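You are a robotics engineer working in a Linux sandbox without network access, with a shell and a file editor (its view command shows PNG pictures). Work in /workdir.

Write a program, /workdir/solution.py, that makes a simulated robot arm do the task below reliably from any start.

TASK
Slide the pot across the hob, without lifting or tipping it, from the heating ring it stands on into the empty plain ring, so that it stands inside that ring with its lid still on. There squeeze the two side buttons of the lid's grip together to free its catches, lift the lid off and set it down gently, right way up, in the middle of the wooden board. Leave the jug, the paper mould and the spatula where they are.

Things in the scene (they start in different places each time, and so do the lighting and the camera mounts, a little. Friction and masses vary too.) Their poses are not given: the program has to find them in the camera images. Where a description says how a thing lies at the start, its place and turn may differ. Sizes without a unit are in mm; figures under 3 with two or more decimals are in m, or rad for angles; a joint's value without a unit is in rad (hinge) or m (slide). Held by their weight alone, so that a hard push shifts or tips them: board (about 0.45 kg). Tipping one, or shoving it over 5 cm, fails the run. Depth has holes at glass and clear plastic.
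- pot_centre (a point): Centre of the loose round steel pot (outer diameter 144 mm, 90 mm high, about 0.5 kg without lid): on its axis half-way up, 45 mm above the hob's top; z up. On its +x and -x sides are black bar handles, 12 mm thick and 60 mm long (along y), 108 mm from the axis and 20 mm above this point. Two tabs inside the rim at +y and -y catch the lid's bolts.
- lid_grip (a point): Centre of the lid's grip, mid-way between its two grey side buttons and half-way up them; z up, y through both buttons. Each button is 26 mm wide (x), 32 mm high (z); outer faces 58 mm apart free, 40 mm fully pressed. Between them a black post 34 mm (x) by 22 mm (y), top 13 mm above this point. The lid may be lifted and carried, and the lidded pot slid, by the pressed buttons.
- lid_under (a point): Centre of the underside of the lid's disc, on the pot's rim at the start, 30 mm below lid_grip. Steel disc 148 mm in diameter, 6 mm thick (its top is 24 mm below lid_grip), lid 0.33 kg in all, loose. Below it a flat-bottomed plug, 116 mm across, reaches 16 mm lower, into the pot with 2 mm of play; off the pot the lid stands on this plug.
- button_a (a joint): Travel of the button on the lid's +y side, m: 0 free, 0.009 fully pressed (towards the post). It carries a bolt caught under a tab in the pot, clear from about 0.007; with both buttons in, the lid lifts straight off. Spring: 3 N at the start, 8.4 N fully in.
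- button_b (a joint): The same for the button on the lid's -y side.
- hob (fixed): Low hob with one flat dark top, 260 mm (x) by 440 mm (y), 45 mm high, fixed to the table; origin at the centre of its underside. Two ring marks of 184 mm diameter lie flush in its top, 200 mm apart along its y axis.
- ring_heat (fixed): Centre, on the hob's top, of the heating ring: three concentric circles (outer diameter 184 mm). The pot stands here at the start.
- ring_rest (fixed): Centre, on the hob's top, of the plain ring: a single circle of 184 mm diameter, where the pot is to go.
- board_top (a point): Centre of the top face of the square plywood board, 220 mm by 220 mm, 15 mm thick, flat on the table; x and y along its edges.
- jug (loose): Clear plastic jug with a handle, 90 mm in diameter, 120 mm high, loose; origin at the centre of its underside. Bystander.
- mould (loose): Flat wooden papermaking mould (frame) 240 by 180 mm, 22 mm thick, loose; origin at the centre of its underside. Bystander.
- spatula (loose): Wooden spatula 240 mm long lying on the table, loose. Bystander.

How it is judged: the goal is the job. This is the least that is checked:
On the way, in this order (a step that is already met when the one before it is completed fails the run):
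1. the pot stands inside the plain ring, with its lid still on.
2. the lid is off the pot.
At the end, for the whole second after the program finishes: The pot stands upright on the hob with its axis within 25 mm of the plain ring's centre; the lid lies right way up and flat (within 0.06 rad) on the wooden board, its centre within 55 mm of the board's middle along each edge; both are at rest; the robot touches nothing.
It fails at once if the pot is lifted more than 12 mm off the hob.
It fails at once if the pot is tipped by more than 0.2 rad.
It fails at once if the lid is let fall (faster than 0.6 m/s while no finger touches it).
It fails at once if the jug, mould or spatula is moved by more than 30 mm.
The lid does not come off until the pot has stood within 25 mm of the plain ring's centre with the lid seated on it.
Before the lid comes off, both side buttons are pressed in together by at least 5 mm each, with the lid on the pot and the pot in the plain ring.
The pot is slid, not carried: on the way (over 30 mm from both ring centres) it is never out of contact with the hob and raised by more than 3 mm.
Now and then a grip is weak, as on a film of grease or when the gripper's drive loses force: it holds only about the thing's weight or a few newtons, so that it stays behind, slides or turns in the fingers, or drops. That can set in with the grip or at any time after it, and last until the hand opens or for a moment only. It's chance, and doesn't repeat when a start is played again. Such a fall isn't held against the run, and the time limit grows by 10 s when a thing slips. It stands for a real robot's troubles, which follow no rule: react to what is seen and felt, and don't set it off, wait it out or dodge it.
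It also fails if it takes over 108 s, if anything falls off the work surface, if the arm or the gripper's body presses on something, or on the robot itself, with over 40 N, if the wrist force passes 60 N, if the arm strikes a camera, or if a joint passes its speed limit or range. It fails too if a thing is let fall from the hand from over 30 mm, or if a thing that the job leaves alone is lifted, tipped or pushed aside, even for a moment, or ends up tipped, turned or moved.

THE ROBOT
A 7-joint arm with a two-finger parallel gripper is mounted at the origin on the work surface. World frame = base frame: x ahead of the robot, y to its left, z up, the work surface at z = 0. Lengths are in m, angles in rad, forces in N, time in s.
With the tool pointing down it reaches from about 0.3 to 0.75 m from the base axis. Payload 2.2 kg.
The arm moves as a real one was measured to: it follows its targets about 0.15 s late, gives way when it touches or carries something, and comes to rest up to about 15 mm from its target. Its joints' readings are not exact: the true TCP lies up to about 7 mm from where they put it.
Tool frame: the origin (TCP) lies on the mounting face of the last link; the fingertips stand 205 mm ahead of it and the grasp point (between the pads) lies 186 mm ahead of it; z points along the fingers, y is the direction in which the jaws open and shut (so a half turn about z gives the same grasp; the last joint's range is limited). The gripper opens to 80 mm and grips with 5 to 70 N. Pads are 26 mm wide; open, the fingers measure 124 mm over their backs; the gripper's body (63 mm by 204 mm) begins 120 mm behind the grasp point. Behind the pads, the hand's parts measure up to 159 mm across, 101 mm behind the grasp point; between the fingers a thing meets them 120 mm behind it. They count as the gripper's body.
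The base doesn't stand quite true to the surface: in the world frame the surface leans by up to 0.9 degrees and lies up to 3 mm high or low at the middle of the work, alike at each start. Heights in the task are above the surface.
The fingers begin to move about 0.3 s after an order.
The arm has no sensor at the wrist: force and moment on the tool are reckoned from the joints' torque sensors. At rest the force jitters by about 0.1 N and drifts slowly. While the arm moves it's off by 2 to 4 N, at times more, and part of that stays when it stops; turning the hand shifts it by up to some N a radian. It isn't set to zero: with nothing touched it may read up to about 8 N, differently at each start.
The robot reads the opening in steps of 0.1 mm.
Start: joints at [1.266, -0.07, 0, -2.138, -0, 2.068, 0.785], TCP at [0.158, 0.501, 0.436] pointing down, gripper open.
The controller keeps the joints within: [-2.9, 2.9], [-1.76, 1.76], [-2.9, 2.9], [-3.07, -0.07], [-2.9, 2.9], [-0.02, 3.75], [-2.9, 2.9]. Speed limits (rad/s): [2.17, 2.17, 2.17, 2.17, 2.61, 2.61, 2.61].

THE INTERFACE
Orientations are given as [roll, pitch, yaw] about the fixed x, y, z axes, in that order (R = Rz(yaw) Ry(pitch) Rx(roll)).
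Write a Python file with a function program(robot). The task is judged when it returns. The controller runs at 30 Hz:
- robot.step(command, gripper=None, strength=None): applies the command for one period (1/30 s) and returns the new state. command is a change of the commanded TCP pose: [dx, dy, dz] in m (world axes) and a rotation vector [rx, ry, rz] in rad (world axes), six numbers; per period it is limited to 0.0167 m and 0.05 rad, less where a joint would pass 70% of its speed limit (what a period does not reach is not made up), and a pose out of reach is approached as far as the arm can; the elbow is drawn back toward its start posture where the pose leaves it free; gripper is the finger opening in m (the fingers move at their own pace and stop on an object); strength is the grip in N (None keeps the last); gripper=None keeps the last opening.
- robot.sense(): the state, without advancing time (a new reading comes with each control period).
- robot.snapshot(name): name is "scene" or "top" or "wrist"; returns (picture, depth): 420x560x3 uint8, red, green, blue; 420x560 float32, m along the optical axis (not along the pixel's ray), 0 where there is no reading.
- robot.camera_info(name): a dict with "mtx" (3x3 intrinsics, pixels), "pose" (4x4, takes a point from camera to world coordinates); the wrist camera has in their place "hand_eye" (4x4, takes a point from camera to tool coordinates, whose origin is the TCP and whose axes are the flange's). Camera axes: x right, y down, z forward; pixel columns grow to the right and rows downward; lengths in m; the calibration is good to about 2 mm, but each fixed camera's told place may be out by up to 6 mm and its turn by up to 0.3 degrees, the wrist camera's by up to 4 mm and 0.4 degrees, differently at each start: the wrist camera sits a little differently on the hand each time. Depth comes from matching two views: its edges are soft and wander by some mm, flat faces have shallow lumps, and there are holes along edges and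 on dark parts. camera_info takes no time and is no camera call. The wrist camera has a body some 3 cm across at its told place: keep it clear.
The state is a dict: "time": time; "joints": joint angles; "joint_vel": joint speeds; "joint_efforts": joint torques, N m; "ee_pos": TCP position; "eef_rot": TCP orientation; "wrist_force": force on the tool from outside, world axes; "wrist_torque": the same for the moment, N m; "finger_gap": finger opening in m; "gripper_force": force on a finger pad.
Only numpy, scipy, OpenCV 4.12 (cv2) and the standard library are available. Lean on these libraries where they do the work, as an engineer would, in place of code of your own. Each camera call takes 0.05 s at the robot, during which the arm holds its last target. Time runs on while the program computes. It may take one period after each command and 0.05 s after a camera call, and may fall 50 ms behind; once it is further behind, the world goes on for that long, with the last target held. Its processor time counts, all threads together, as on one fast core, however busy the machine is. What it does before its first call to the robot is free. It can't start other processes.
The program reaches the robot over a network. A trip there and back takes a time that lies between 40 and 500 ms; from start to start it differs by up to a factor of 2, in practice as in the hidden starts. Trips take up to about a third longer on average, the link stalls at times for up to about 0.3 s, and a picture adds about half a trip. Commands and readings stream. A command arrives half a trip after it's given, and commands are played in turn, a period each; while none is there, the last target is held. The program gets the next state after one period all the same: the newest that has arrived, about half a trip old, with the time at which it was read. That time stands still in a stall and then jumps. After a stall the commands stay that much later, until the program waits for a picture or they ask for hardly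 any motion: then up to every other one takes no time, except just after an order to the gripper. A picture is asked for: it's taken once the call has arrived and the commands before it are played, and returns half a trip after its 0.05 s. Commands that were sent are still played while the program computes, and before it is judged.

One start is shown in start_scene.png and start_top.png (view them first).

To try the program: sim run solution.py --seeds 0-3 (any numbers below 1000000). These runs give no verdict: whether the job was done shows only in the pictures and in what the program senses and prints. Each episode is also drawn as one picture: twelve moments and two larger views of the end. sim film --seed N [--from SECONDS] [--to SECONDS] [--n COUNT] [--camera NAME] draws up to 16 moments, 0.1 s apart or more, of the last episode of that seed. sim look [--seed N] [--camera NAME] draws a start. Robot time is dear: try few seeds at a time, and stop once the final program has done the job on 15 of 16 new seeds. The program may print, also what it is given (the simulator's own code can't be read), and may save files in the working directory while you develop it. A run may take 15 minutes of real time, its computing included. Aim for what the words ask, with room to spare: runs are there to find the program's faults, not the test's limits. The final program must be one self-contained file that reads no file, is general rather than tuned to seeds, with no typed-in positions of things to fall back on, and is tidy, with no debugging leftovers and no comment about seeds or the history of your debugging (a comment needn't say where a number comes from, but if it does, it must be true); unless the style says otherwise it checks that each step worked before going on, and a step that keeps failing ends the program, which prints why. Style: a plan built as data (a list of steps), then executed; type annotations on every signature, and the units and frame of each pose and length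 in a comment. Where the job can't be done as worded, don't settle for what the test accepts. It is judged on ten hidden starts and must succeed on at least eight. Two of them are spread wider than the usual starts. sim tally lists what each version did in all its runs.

View /workdir/start_scene.png

View /workdir/start_top.png

```bash
cd /workdir; ls -la; sim --help; sim run --help; sim look --help; sim film --help; nproc; python3 -c "import sys; print(sys.version)"
```

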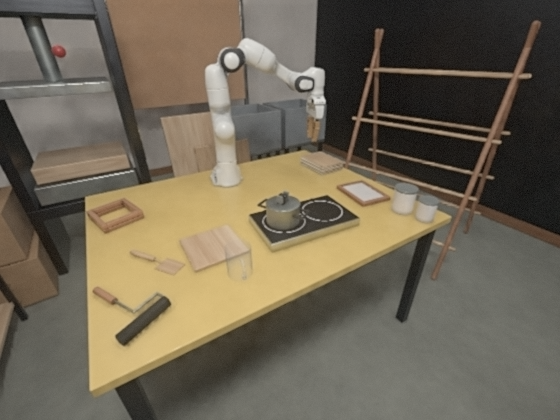

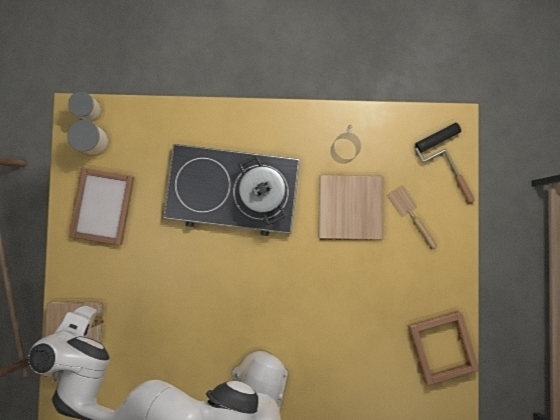

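```text
total 620
drwxr-xr-x  3 agent agent   4096 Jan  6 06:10 .
drwxr-xr-x 23 root  root    4096 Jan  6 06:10 ..
drwxr-xr-x  2 agent agent   4096 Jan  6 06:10 pics
-rw-r--r--  1 agent agent 316065 Jan  1  1970 start_scene.png
-rw-r--r--  1 agent agent 301310 Jan  1  1970 start_top.png
usage: sim [-h] {run,look,film,tally} ...

positional arguments:
  {run,look,film,tally}

options:
  -h, --help            show this help message and exit
usage: sim run [-h] [--seeds SEEDS] [--film] program

positional arguments:
  program

options:
  -h, --help     show this help message and exit
  --seeds SEEDS
  --film
usage: sim look [-h] [--seed SEED] [--camera CAMERA]

options:
  -h, --help       show this help message and exit
  --seed SEED
  --camera CAMERA
usage: sim film [-h] [--seed SEED] [--from START] [--to STOP] [--n N]
                [--camera CAMERA]

options:
  -h, --help       show this help message and exit
  --seed SEED
  --from START
  --to STOP
  --n N
  --camera CAMERA
4
3.13.15 (main, Aug  5 2026, 12:25:43) [GCC 15.3.0]
```

```bash
cd /workdir; mkdir -p data; cat > cap.py <<'E'
import numpy as np, pickle, time, os
def program(robot):
    d={}
    s=robot.sense(); print(s)
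    for n in ('top','scene','wrist'):
        d[n]=robot.snapshot(n); d[n+'_info']=robot.camera_info(n); print(n,d[n+'_info'], robot.sense()['time'])
    d['s']=s
    k=len(os.listdir('/workdir/data'))
    pickle.dump(d,open('/workdir/data/c%d_%d.pkl'%(k,int(abs(d['top_info']['pose'][0,3])*1e6)),'wb'))
E
sim run cap.py --seeds 0-1; ls data pics; for i in 2 3 4 5 6 7; do sim look --seed $i --camera top; done
```

```text
seed 0: ran (2.91 s)
  peaks (forces smoothed over 0.04 s; joint_speed as a share of its limit): {'wrist_N': 0.07, 'joint_speed': 0.0}
  printed:
    {'time': 0.0, 'joints': array([ 1.26599283e+00, -6.62981521e-02,  1.37183705e-05, -2.13754329e+00,
           -2.21197483e-07,  2.06803614e+00,  7.85013301e-01]), 'joint_vel': array([-2.47682620e-03, -1.03626052e-03, -1.94630389e-03, -2.36229823e-05,
            1.16911402e-03,  3.16232349e-03,  4.72913310e-04]), 'joint_efforts': array([  1.03794638, -31.48451952,   0.96979035,  24.5086589 ,
             1.00293672,   1.9294876 ,  -0.31139114]), 'ee_pos': array([0.15770889, 0.50131239, 0.43462169]), 'eef_rot': array([3.14159151, 0.003209  , 1.26599332]), 'wrist_force': array([ 2.64870568,  3.75811773, -6.20983337]), 'wrist_torque': array([ 0.47453333, -0.71633588, -0.2336664 ]), 'gripper_force': 0.0, 'finger_gap': 0.080512}
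    top {'mtx': array([[564.44690144,   0.        , 271.9921476 ],
           [  0.        , 564.44690144, 199.4833064 ],
           [  0.        ,   0.        ,   1.        ]]), 'pose': array([[-0.00734611, -0.99679363,  0.07967748,  0.4590583 ],
           [-0.99987655,  0.00621528, -0.01443136,  0.00510712],
           [ 0.01388987, -0.07977365, -0.99671623,  1.93745412],
           [ 0.        ,  0.        ,  0.        ,  1.        ]])} 0.375
    scene {'mtx': array([[281.62404343,   0.        , 279.95628457],
           [  0.        , 281.62404343, 209.13608133],
           [  0.        ,   0.        ,   1.        ]]), 'pose': array([[ 0.51139685,  0.42571722, -0.74648383,  1.50197753],
           [ 0.85930925, -0.2612211 ,  0.43971712, -0.54232513],
           [-0.00780217, -0.86633041, -0.49941039,  0.72449431],
           [ 0.        ,  0.        ,  0.        ,  1.        ]])} 0.9167
    wrist {'mtx': array([[349.66247397,   0.        , 282.85994456],
           [  0.        , 349.66247397, 208.79071485],
           [  0.        ,   0.        ,   1.        ]]), 'hand_eye': array([[-8.97136572e-04, -9.67683024e-01, -2.52168119e-01,
             7.43293001e-02],
           [ 9.99999583e-01, -9.11823503e-04, -5.86119808e-05,
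             4.24917790e-03],
           [-1.73214998e-04, -2.52168066e-01,  9.67683438e-01,
             1.97607617e-02],
           [ 0.00000000e+00,  0.00000000e+00,  0.00000000e+00,
             1.00000000e+00]])} 1.45
seed 1: ran (3.4 s)
  peaks (forces smoothed over 0.04 s; joint_speed as a share of its limit): {'wrist_N': 0.07, 'joint_speed': 0.0}
  printed:
    {'time': 0.0, 'joints': array([ 1.26600138e+00, -6.62903153e-02,  1.79290879e-06, -2.13755181e+00,
            2.19442227e-06,  2.06805876e+00,  7.84996399e-01]), 'joint_vel': array([-0.00213398, -0.00016557,  0.00252673,  0.00200461,  0.00146341,
            0.00138271,  0.0011446 ]), 'joint_efforts': array([  1.11780146, -29.10772902,   1.08744196,  25.19538022,
             0.54052856,   3.37116887,  -0.31331835]), 'ee_pos': array([0.15771093, 0.50131317, 0.43461561]), 'eef_rot': array([-3.14159084,  0.00320273,  1.26600573]), 'wrist_force': array([ 0.19145579, -4.53291631, -1.62692667]), 'wrist_torque': array([-0.22701831,  0.06068849, -0.2279219 ]), 'gripper_force': 0.0, 'finger_gap': 0.080512}
    top {'mtx': array([[564.44690144,   0.        , 271.9921476 ],
           [  0.        , 564.44690144, 199.4833064 ],
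           [  0.        ,   0.        ,   1.        ]]), 'pose': array([[-0.02013035, -0.99613956,  0.08544435,  0.44156824],
           [-0.99975577,  0.01927631, -0.01080858,  0.01595745],
           [ 0.0091198 , -0.08564106, -0.99628432,  1.9583851 ],
           [ 0.        ,  0.        ,  0.        ,  1.        ]])} 0.4833
    scene {'mtx': array([[281.62404343,   0.        , 279.95628457],
           [  0.        , 281.62404343, 209.13608133],
           [  0.        ,   0.        ,   1.        ]]), 'pose': array([[ 0.5280231 ,  0.40144775, -0.74835239,  1.50474188],
           [ 0.84922533, -0.25252924,  0.46372979, -0.56424473],
           [-0.00281758, -0.88037986, -0.47426087,  0.68640429],
           [ 0.        ,  0.        ,  0.        ,  1.        ]])} 1.1833
    wrist {'mtx': array([[349.66247397,   0.        , 282.85994456],
           [  0.        , 349.66247397, 208.79071485],
           [  0.        ,   0.        ,   1.        ]]), 'hand_eye': array([[-8.97136572e-04, -9.67683024e-01, -2.52168119e-01,
             7.43291960e-02],
           [ 9.99999583e-01, -9.11823503e-04, -5.86119808e-05,
             4.25012397e-03],
           [-1.73214998e-04, -2.52168066e-01,  9.67683438e-01,
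             1.97621318e-02],
           [ 0.00000000e+00,  0.00000000e+00,  0.00000000e+00,
             1.00000000e+00]])} 1.8833
2 run
data:
c0_459058.pkl
c1_441568.pkl

pics:
picture: /workdir/pics/look_1.png
picture: /workdir/pics/look_2.png
picture: /workdir/pics/look_3.png
picture: /workdir/pics/look_4.png
picture: /workdir/pics/look_5.png
picture: /workdir/pics/look_6.png
```

```bash
cd /workdir; python3 -c "
import cv2,numpy as np
im=[cv2.imread(f'pics/look_{i}.png') for i in range(1,7)]
print(im[0].shape)
cv2.imwrite('m.png',np.vstack([np.hstack(im[:3]),np.hstack(im[3:])]))
import pickle,glob
rows=[]
for f in sorted(glob.glob('data/c*.pkl')):
    d=pickle.load(open(f,'rb'))
    p,z=d['top'];K=d['top_info']['mtx'];T=d['top_info']['pose']
    v,u=np.mgrid[:420,:560]
    P=np.dstack([(u-K[0,2])/K[0,0]*z,(v-K[1,2])/K[1,1]*z,z])@T[:3,:3].T+T[:3,3]
    h=cv2.applyColorMap(np.clip((P[...,2]+.02)/.2*255,0,255).astype('u1'),cv2.COLORMAP_TURBO);h[z==0]=0
    rows.append(np.hstack([p[...,::-1],h,d['wrist'][0][...,::-1]]))
cv2.imwrite('m2.png',np.vstack(rows))
"; python3 -c "import matplotlib"
```

View /workdir/m.png

View /workdir/m2.png

```text
(420, 560, 3)
Traceback (most recent call last):
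  File "<string>", line 1, in <module>
    import matplotlib
ModuleNotFoundError: No module named 'matplotlib'
```

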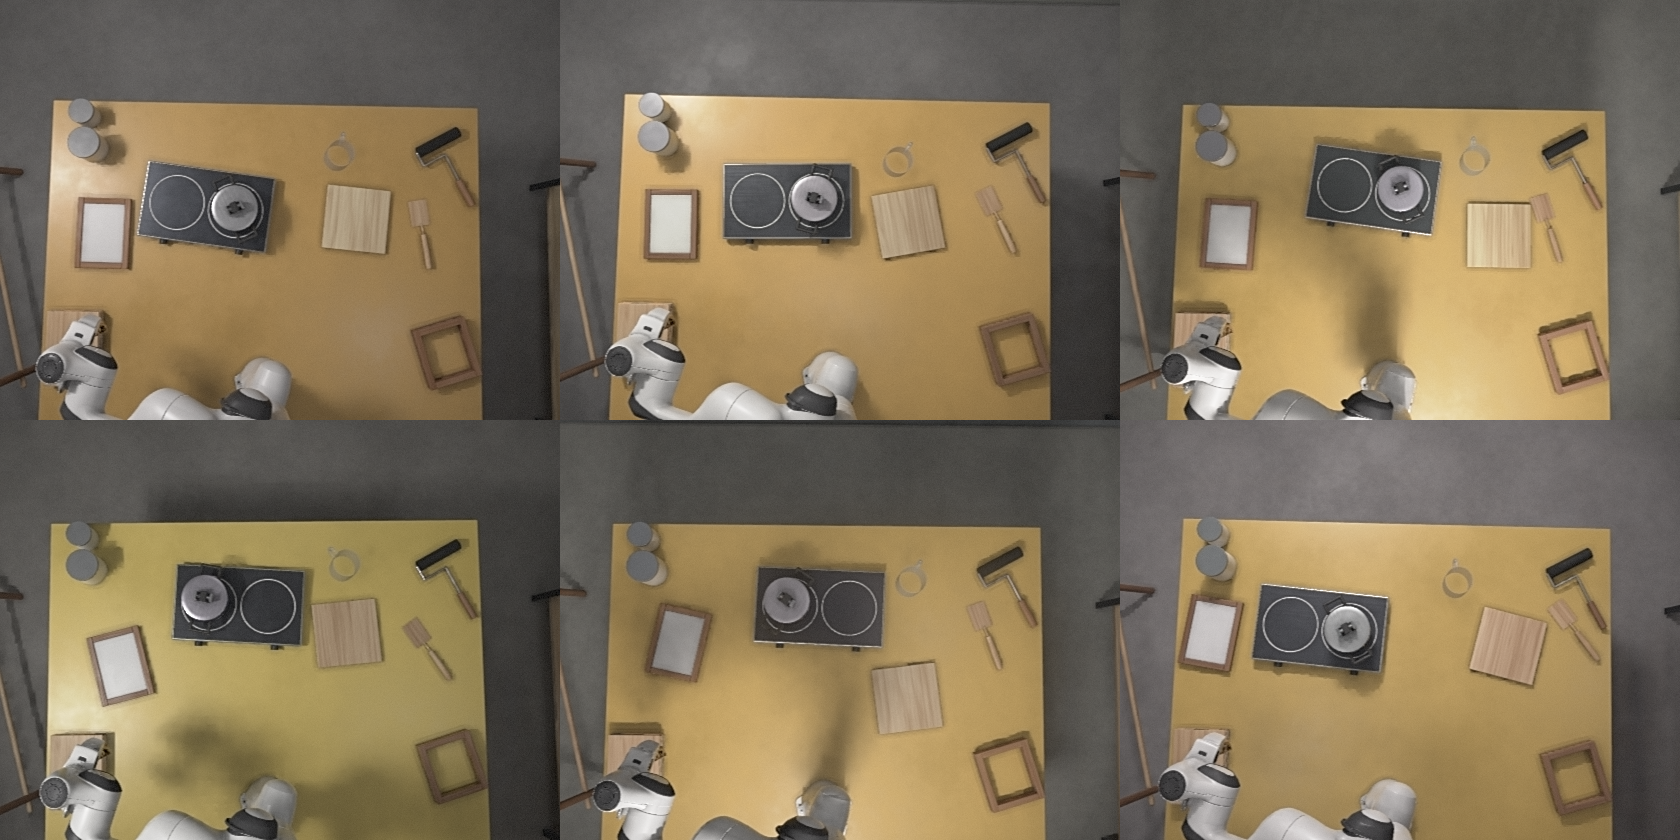

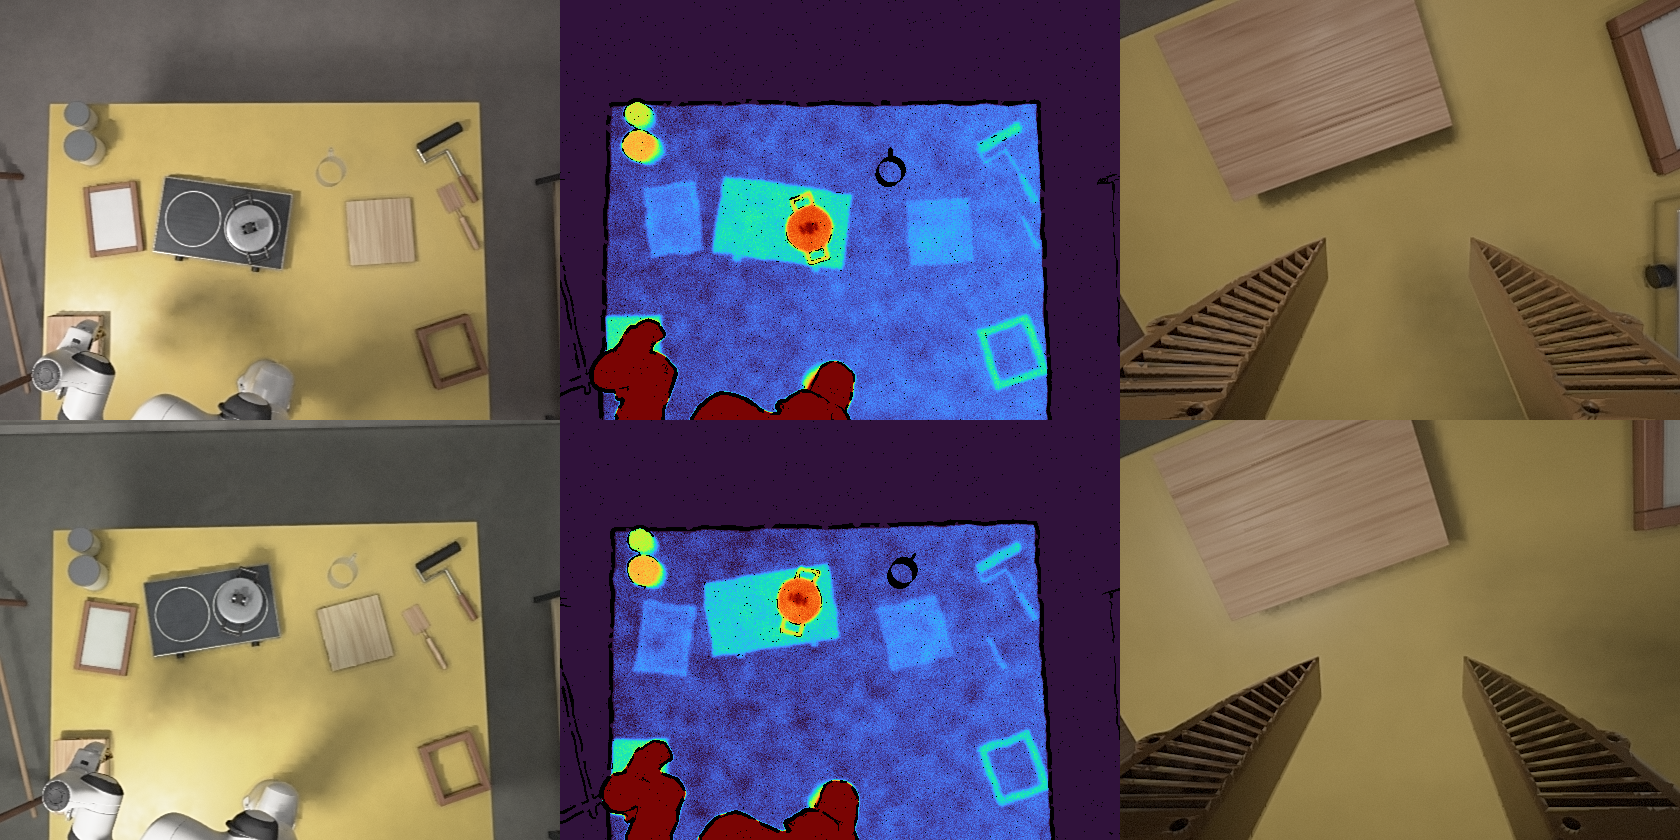

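```bash
cd /workdir; cat > an1.py <<'E'
import cv2,numpy as np,pickle,glob
for f in sorted(glob.glob('data/c*.pkl')):
    d=pickle.load(open(f,'rb'))
    p,z=d['top'];K=d['top_info']['mtx'];T=d['top_info']['pose']
    v,u=np.mgrid[:420,:560]
    P=np.dstack([(u-K[0,2])/K[0,0]*z,(v-K[1,2])/K[1,1]*z,z])@T[:3,:3].T+T[:3,3]
    Q=P[(z>0)&(abs(P[...,2])<.03)]
    m=np.ones(len(Q),bool)
    A=np.c_[Q[:,:2],np.ones(len(Q))]
    for t in (.012,.01,.008,.008):
        c=np.linalg.lstsq(A[m],Q[m,2],rcond=None)[0]; r=Q[:,2]-A@c; m=abs(r)<t
    print(c,r[m].std(),Q.min(0),Q.max(0))
    h=(P[...,2]-P[...,:2]@c[:2]-c[2]).astype('f4')
    hm=cv2.medianBlur(h,5)
    im=cv2.applyColorMap(np.clip((hm+.01)/.06*255,0,255).astype('u1'),cv2.COLORMAP_TURBO)
    cv2.imwrite(f[:-4]+'_h.png',cv2.resize(im,None,fx=2,fy=2))
    p,z=d['wrist'];K=d['wrist_info']['mtx'];T=d['wrist_info']['hand_eye']
    P=np.dstack([(u-K[0,2])/K[0,0]*z,(v-K[1,2])/K[1,1]*z,z])@T[:3,:3].T+T[:3,3]
    im=cv2.applyColorMap(np.clip((z-.05)/.45*255,0,255).astype('u1'),cv2.COLORMAP_TURBO);im[z==0]=0
    cv2.imwrite(f[:-4]+'_w.png',cv2.resize(im,None,fx=2,fy=2))
    F=P[(z>0)&(z<.25)]
    print(len(F), z[z>0].min())
    for s in (1,-1):
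        G=F[F[:,1]*s>0]
        for z0 in np.arange(.13,.22,.01):
            g=G[(G[:,2]>z0)&(G[:,2]<z0+.01)]
            if len(g): print(s,round(z0,2),len(g),(np.percentile(g,[3,50,97],axis=0).T[:2]*1000).round(1).tolist())
E
python3 an1.py; python3 -c "
import cv2,glob,numpy as np
cv2.imwrite('m.png',np.hstack([cv2.imread(f) for f in sorted(glob.glob('data/c0*png'))]))"
```

View /workdir/m.png

```text
[-0.00146063 -0.01196723  0.00169454] 0.0040804287832167194 [-0.13447391 -0.75645786 -0.02999136] [0.96028883 0.75743986 0.02999397]
45705 0.07504519
1 0.13 1728 [[-12.1, 8.9, 10.6], [41.5, 51.8, 72.4]]
1 0.14 1272 [[-13.0, 8.5, 10.5], [41.4, 50.0, 70.1]]
1 0.15 1000 [[-12.3, 8.0, 10.6], [41.3, 49.1, 66.3]]
1 0.16 729 [[-13.9, 7.7, 10.4], [41.1, 47.6, 63.0]]
1 0.17 569 [[-13.0, 7.2, 10.5], [41.4, 46.4, 60.4]]
1 0.18 456 [[-18.1, 6.3, 10.3], [41.3, 43.0, 62.4]]
1 0.19 262 [[-19.9, 3.9, 10.4], [41.1, 41.8, 59.5]]
1 0.2 64 [[-26.9, -1.4, 10.0], [41.4, 43.6, 77.2]]
1 0.21 27 [[-45.1, -3.7, 6.2], [43.8, 47.5, 132.6]]
-1 0.13 1724 [[-12.8, 8.9, 10.6], [-69.2, -47.6, -38.0]]
-1 0.14 1300 [[-12.9, 8.5, 10.6], [-67.1, -46.8, -38.1]]
-1 0.15 999 [[-13.3, 7.9, 10.5], [-64.3, -45.2, -38.1]]
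-1 0.16 754 [[-14.2, 7.4, 10.5], [-63.2, -45.0, -38.3]]
-1 0.17 607 [[-13.2, 7.0, 10.5], [-57.0, -43.0, -38.5]]
-1 0.18 456 [[-20.7, 6.1, 10.4], [-57.1, -39.8, -38.6]]
-1 0.19 277 [[-16.2, 2.6, 10.1], [-57.5, -39.1, -38.5]]
-1 0.2 71 [[-39.1, -1.4, 9.7], [-58.8, -40.4, -39.0]]
-1 0.21 24 [[-45.6, -15.7, 6.3], [-72.3, -47.0, -41.1]]
[-0.00143725 -0.0071673  -0.00285737] 0.004116339936219462 [-0.15205336 -0.74370824 -0.02998854] [0.94670002 0.76891994 0.02999952]
45020 0.07346699
1 0.13 1603 [[-12.0, 9.8, 11.3], [37.4, 48.1, 68.8]]
1 0.14 1223 [[-11.0, 9.4, 11.2], [37.4, 46.6, 65.7]]
1 0.15 930 [[-12.7, 8.8, 11.2], [37.4, 45.8, 63.4]]
1 0.16 717 [[-13.1, 8.2, 11.0], [37.3, 43.7, 59.4]]
1 0.17 583 [[-15.3, 7.8, 10.9], [37.0, 42.0, 56.3]]
1 0.18 400 [[-14.5, 7.6, 10.8], [36.7, 40.9, 57.6]]
1 0.19 233 [[-22.4, 6.4, 10.9], [36.7, 38.0, 53.6]]
1 0.2 55 [[-30.3, -2.6, 10.2], [37.7, 39.0, 76.1]]
1 0.21 30 [[-47.3, -7.8, 4.8], [40.1, 44.0, 141.7]]
-1 0.13 1779 [[-11.9, 9.3, 11.2], [-73.4, -49.8, -42.1]]
-1 0.14 1265 [[-12.2, 8.8, 11.1], [-71.7, -49.7, -42.1]]
-1 0.15 1007 [[-12.3, 7.9, 11.0], [-67.9, -47.0, -42.0]]
-1 0.16 808 [[-13.6, 7.3, 10.8], [-66.6, -47.2, -42.2]]
-1 0.17 601 [[-12.4, 7.2, 10.9], [-60.6, -45.7, -42.3]]
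-1 0.18 500 [[-14.9, 6.6, 10.8], [-63.3, -43.2, -42.1]]
-1 0.19 287 [[-21.3, 1.7, 10.6], [-70.2, -42.8, -42.0]]
-1 0.2 60 [[-27.5, -1.1, 10.0], [-70.2, -44.1, -42.6]]
-1 0.21 27 [[-45.6, -17.6, 7.1], [-123.3, -50.1, -45.2]]
```

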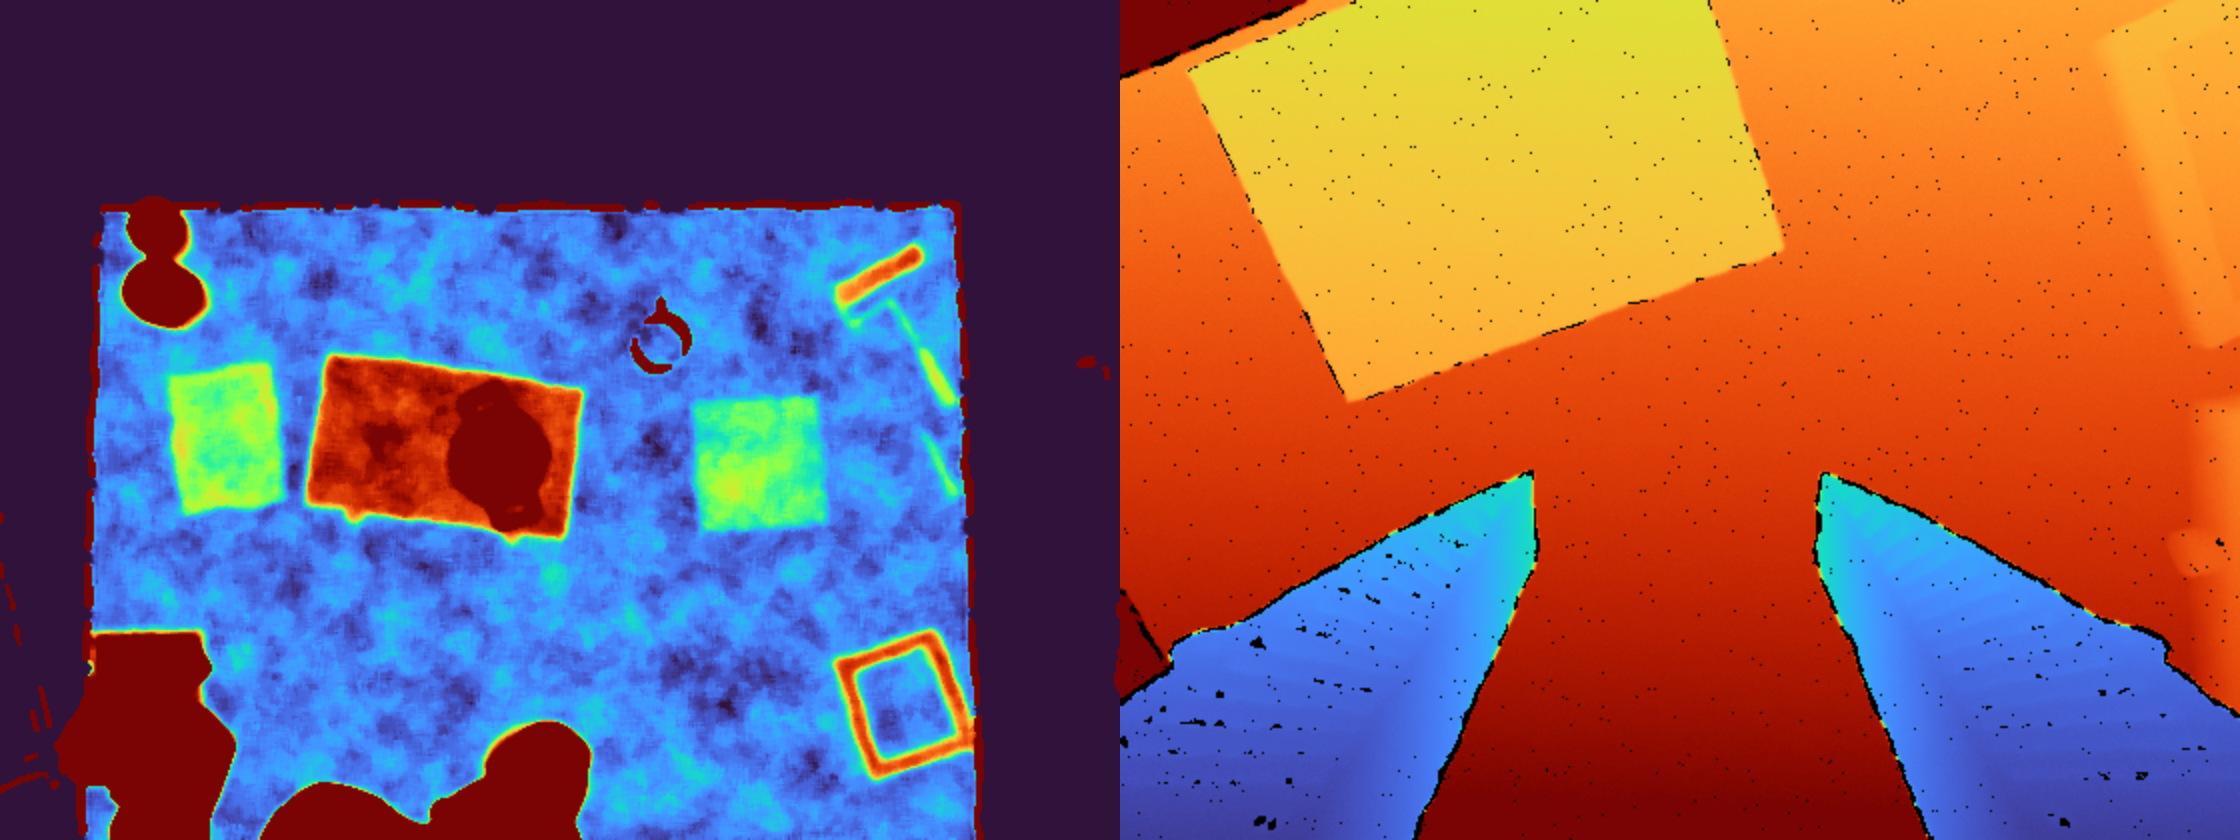

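```bash
cd /workdir; cat > logw.py <<'E'


import pickle as _pk, os as _os, time as _tm
class _Log:
    def __init__(s,r): s.r=r; s.steps=[]; s.shots=[]; s.info={n:r.camera_info(n) for n in ('top','scene','wrist')}
    def step(s,c,gripper=None,strength=None):
        o=s.r.step(c,gripper=gripper,strength=strength); s.steps.append((np.array(c),gripper,strength,o)); return o
    def sense(s): return s.r.sense()
    def camera_info(s,n): return s.r.camera_info(n)
    def snapshot(s,n):
        o=s.r.snapshot(n); s.shots.append((n,o,s.r.sense(),len(s.steps))); return o
_prog=program
def program(robot):
    L=_Log(robot)
    try: _prog(L)
    finally:
        k='%d'%int(abs(L.info['top']['pose'][0,3])*1e6); print('log',k)
        _pk.dump(dict(steps=L.steps,shots=L.shots,info=L.info),open('/workdir/data/r%s.pkl'%k,'wb'))
E
cat > ex1.py <<'E'
import numpy as np, cv2
from scipy.spatial.transform import Rotation as Rot
def program(robot):
    s=robot.sense()
    p,z=robot.snapshot('top');I=robot.camera_info('top');K=I['mtx'];T=I['pose']
    v,u=np.mgrid[:420,:560]
    P=np.dstack([(u-K[0,2])/K[0,0]*z,(v-K[1,2])/K[1,1]*z,z])@T[:3,:3].T+T[:3,3]
    m=(z>0)&(P[...,2]>.125)&(P[...,2]<.19)&(P[...,0]>.3)&(abs(P[...,1])<.35)
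    pot=np.median(P[m],axis=0); print(pot)
    cp=s['ee_pos'].copy(); cR=Rot.from_euler('xyz',s['eef_rot'])
    def go(p,yaw,T,hold=30):
        nonlocal cp,cR
        R=Rot.from_euler('xyz',[np.pi,0,yaw]); n=int(T*30); dp=np.array(p)-cp; dr=(R*cR.inv()).as_rotvec()
        t=np.linspace(0,1,n+1); f=np.diff(t**3*(10-15*t+6*t*t))
        for a in f: s=robot.step(np.r_[dp,dr]*a)
        cp=np.array(p);cR=R
        for i in range(hold): s=robot.step(np.zeros(6))
        print(s['time'],'err',((s['ee_pos']-cp)*1e3).round(1),(Rot.from_euler('xyz',s['eef_rot'])*R.inv()).as_rotvec().round(4),s['wrist_force'].round(1))
    go([pot[0]-.02,pot[1]+.1,.52],0,3.5);robot.snapshot('wrist')
    go([pot[0],pot[1],.46],0,1.5);robot.snapshot('wrist')
    go([pot[0],pot[1],.41],0,1);robot.snapshot('wrist')
    for d in ([.003,0,0],[.003,0,0],[.003,0,0],[0,.003,0],[0,.003,0],[0,.003,0],[0,0,.003],[0,0,.003],[0,0,-.003],[0,0,-.003],[0,0,-.003]):
        go(cp+d,0,.2,20)
    go(cp+[0,.2,0],0,4);robot.snapshot('wrist')
    go([.5,-.4,.45],0,3.5);robot.snapshot('wrist')
E
cat ex1.py logw.py > dev.py; sim run dev.py --seeds 0
```

```text
seed 0: ran (32.74 s)
  peaks (forces smoothed over 0.04 s; joint_speed as a share of its limit): {'wrist_N': 2.19, 'joint_speed': 0.26}
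  printed:
    [0.5113093  0.052572   0.14200459]
    4.8833 err [-1.9 -1.5 -1.8] [-0.0056 -0.0295  0.0227] [ 8.5 -2.6 -6.8]
    7.925 err [-0.   0.2  1.9] [-0.0221  0.013  -0.0109] [ 9.5 -2.6 -7. ]
    10.45 err [0.7 0.3 0.6] [-0.0219  0.0145 -0.0101] [ 9.3 -5.2 -5.8]
    11.8583 err [-1.8  0.   1. ] [-0.0209  0.0108 -0.01  ] [ 9.2 -4.9 -6. ]
    12.7167 err [-4.  -0.2  0. ] [-0.0204  0.0078 -0.01  ] [ 9.4 -4.7 -6.1]
    13.5917 err [-4.4 -0.2 -0.1] [-0.0203  0.0062 -0.01  ] [ 8.6 -4.6 -6.1]
    14.4583 err [-4.5 -0.2  0. ] [-0.0195  0.0058 -0.0052] [ 8.8 -5.1 -6.2]
    15.325 err [-4.5 -0.3 -0. ] [-0.0189  0.0058 -0.0007] [ 8.5 -5.4 -6. ]
    16.1917 err [-4.5 -0.5 -0. ] [-0.0182  0.0057  0.0038] [ 8.6 -4.8 -6.2]
    17.0583 err [-3.1 -0.5 -0.6] [-0.0176  0.0003  0.0034] [ 8.5 -4.5 -6.7]
    17.925 err [-2.  -0.5 -1.4] [-0.017  -0.0043  0.0032] [ 7.9 -4.  -7.2]
    18.7917 err [-1.8 -0.4  0.2] [-0.0174 -0.0017  0.0033] [ 8.2 -3.9 -6.8]
    19.6583 err [-1.4 -0.4  0.3] [-0.0182  0.0038  0.0033] [ 9.  -3.5 -6.1]
    20.5167 err [-1.  -0.3  0.8] [-0.0189  0.0087  0.0033] [ 9.5 -4.  -6.2]
    25.525 err [-2.6 -2.5 -1.1] [ 0.0063 -0.019   0.0227] [ 9.2 -4.2 -6.5]
    30.5583 err [-1.2  0.9 -1.8] [-0.0176 -0.0179 -0.0115] [ 9.4 -3.3 -6.3]
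    log 459058
seed 0 drawn, picture: /workdir/pics/film_3_0.png
1 run
```

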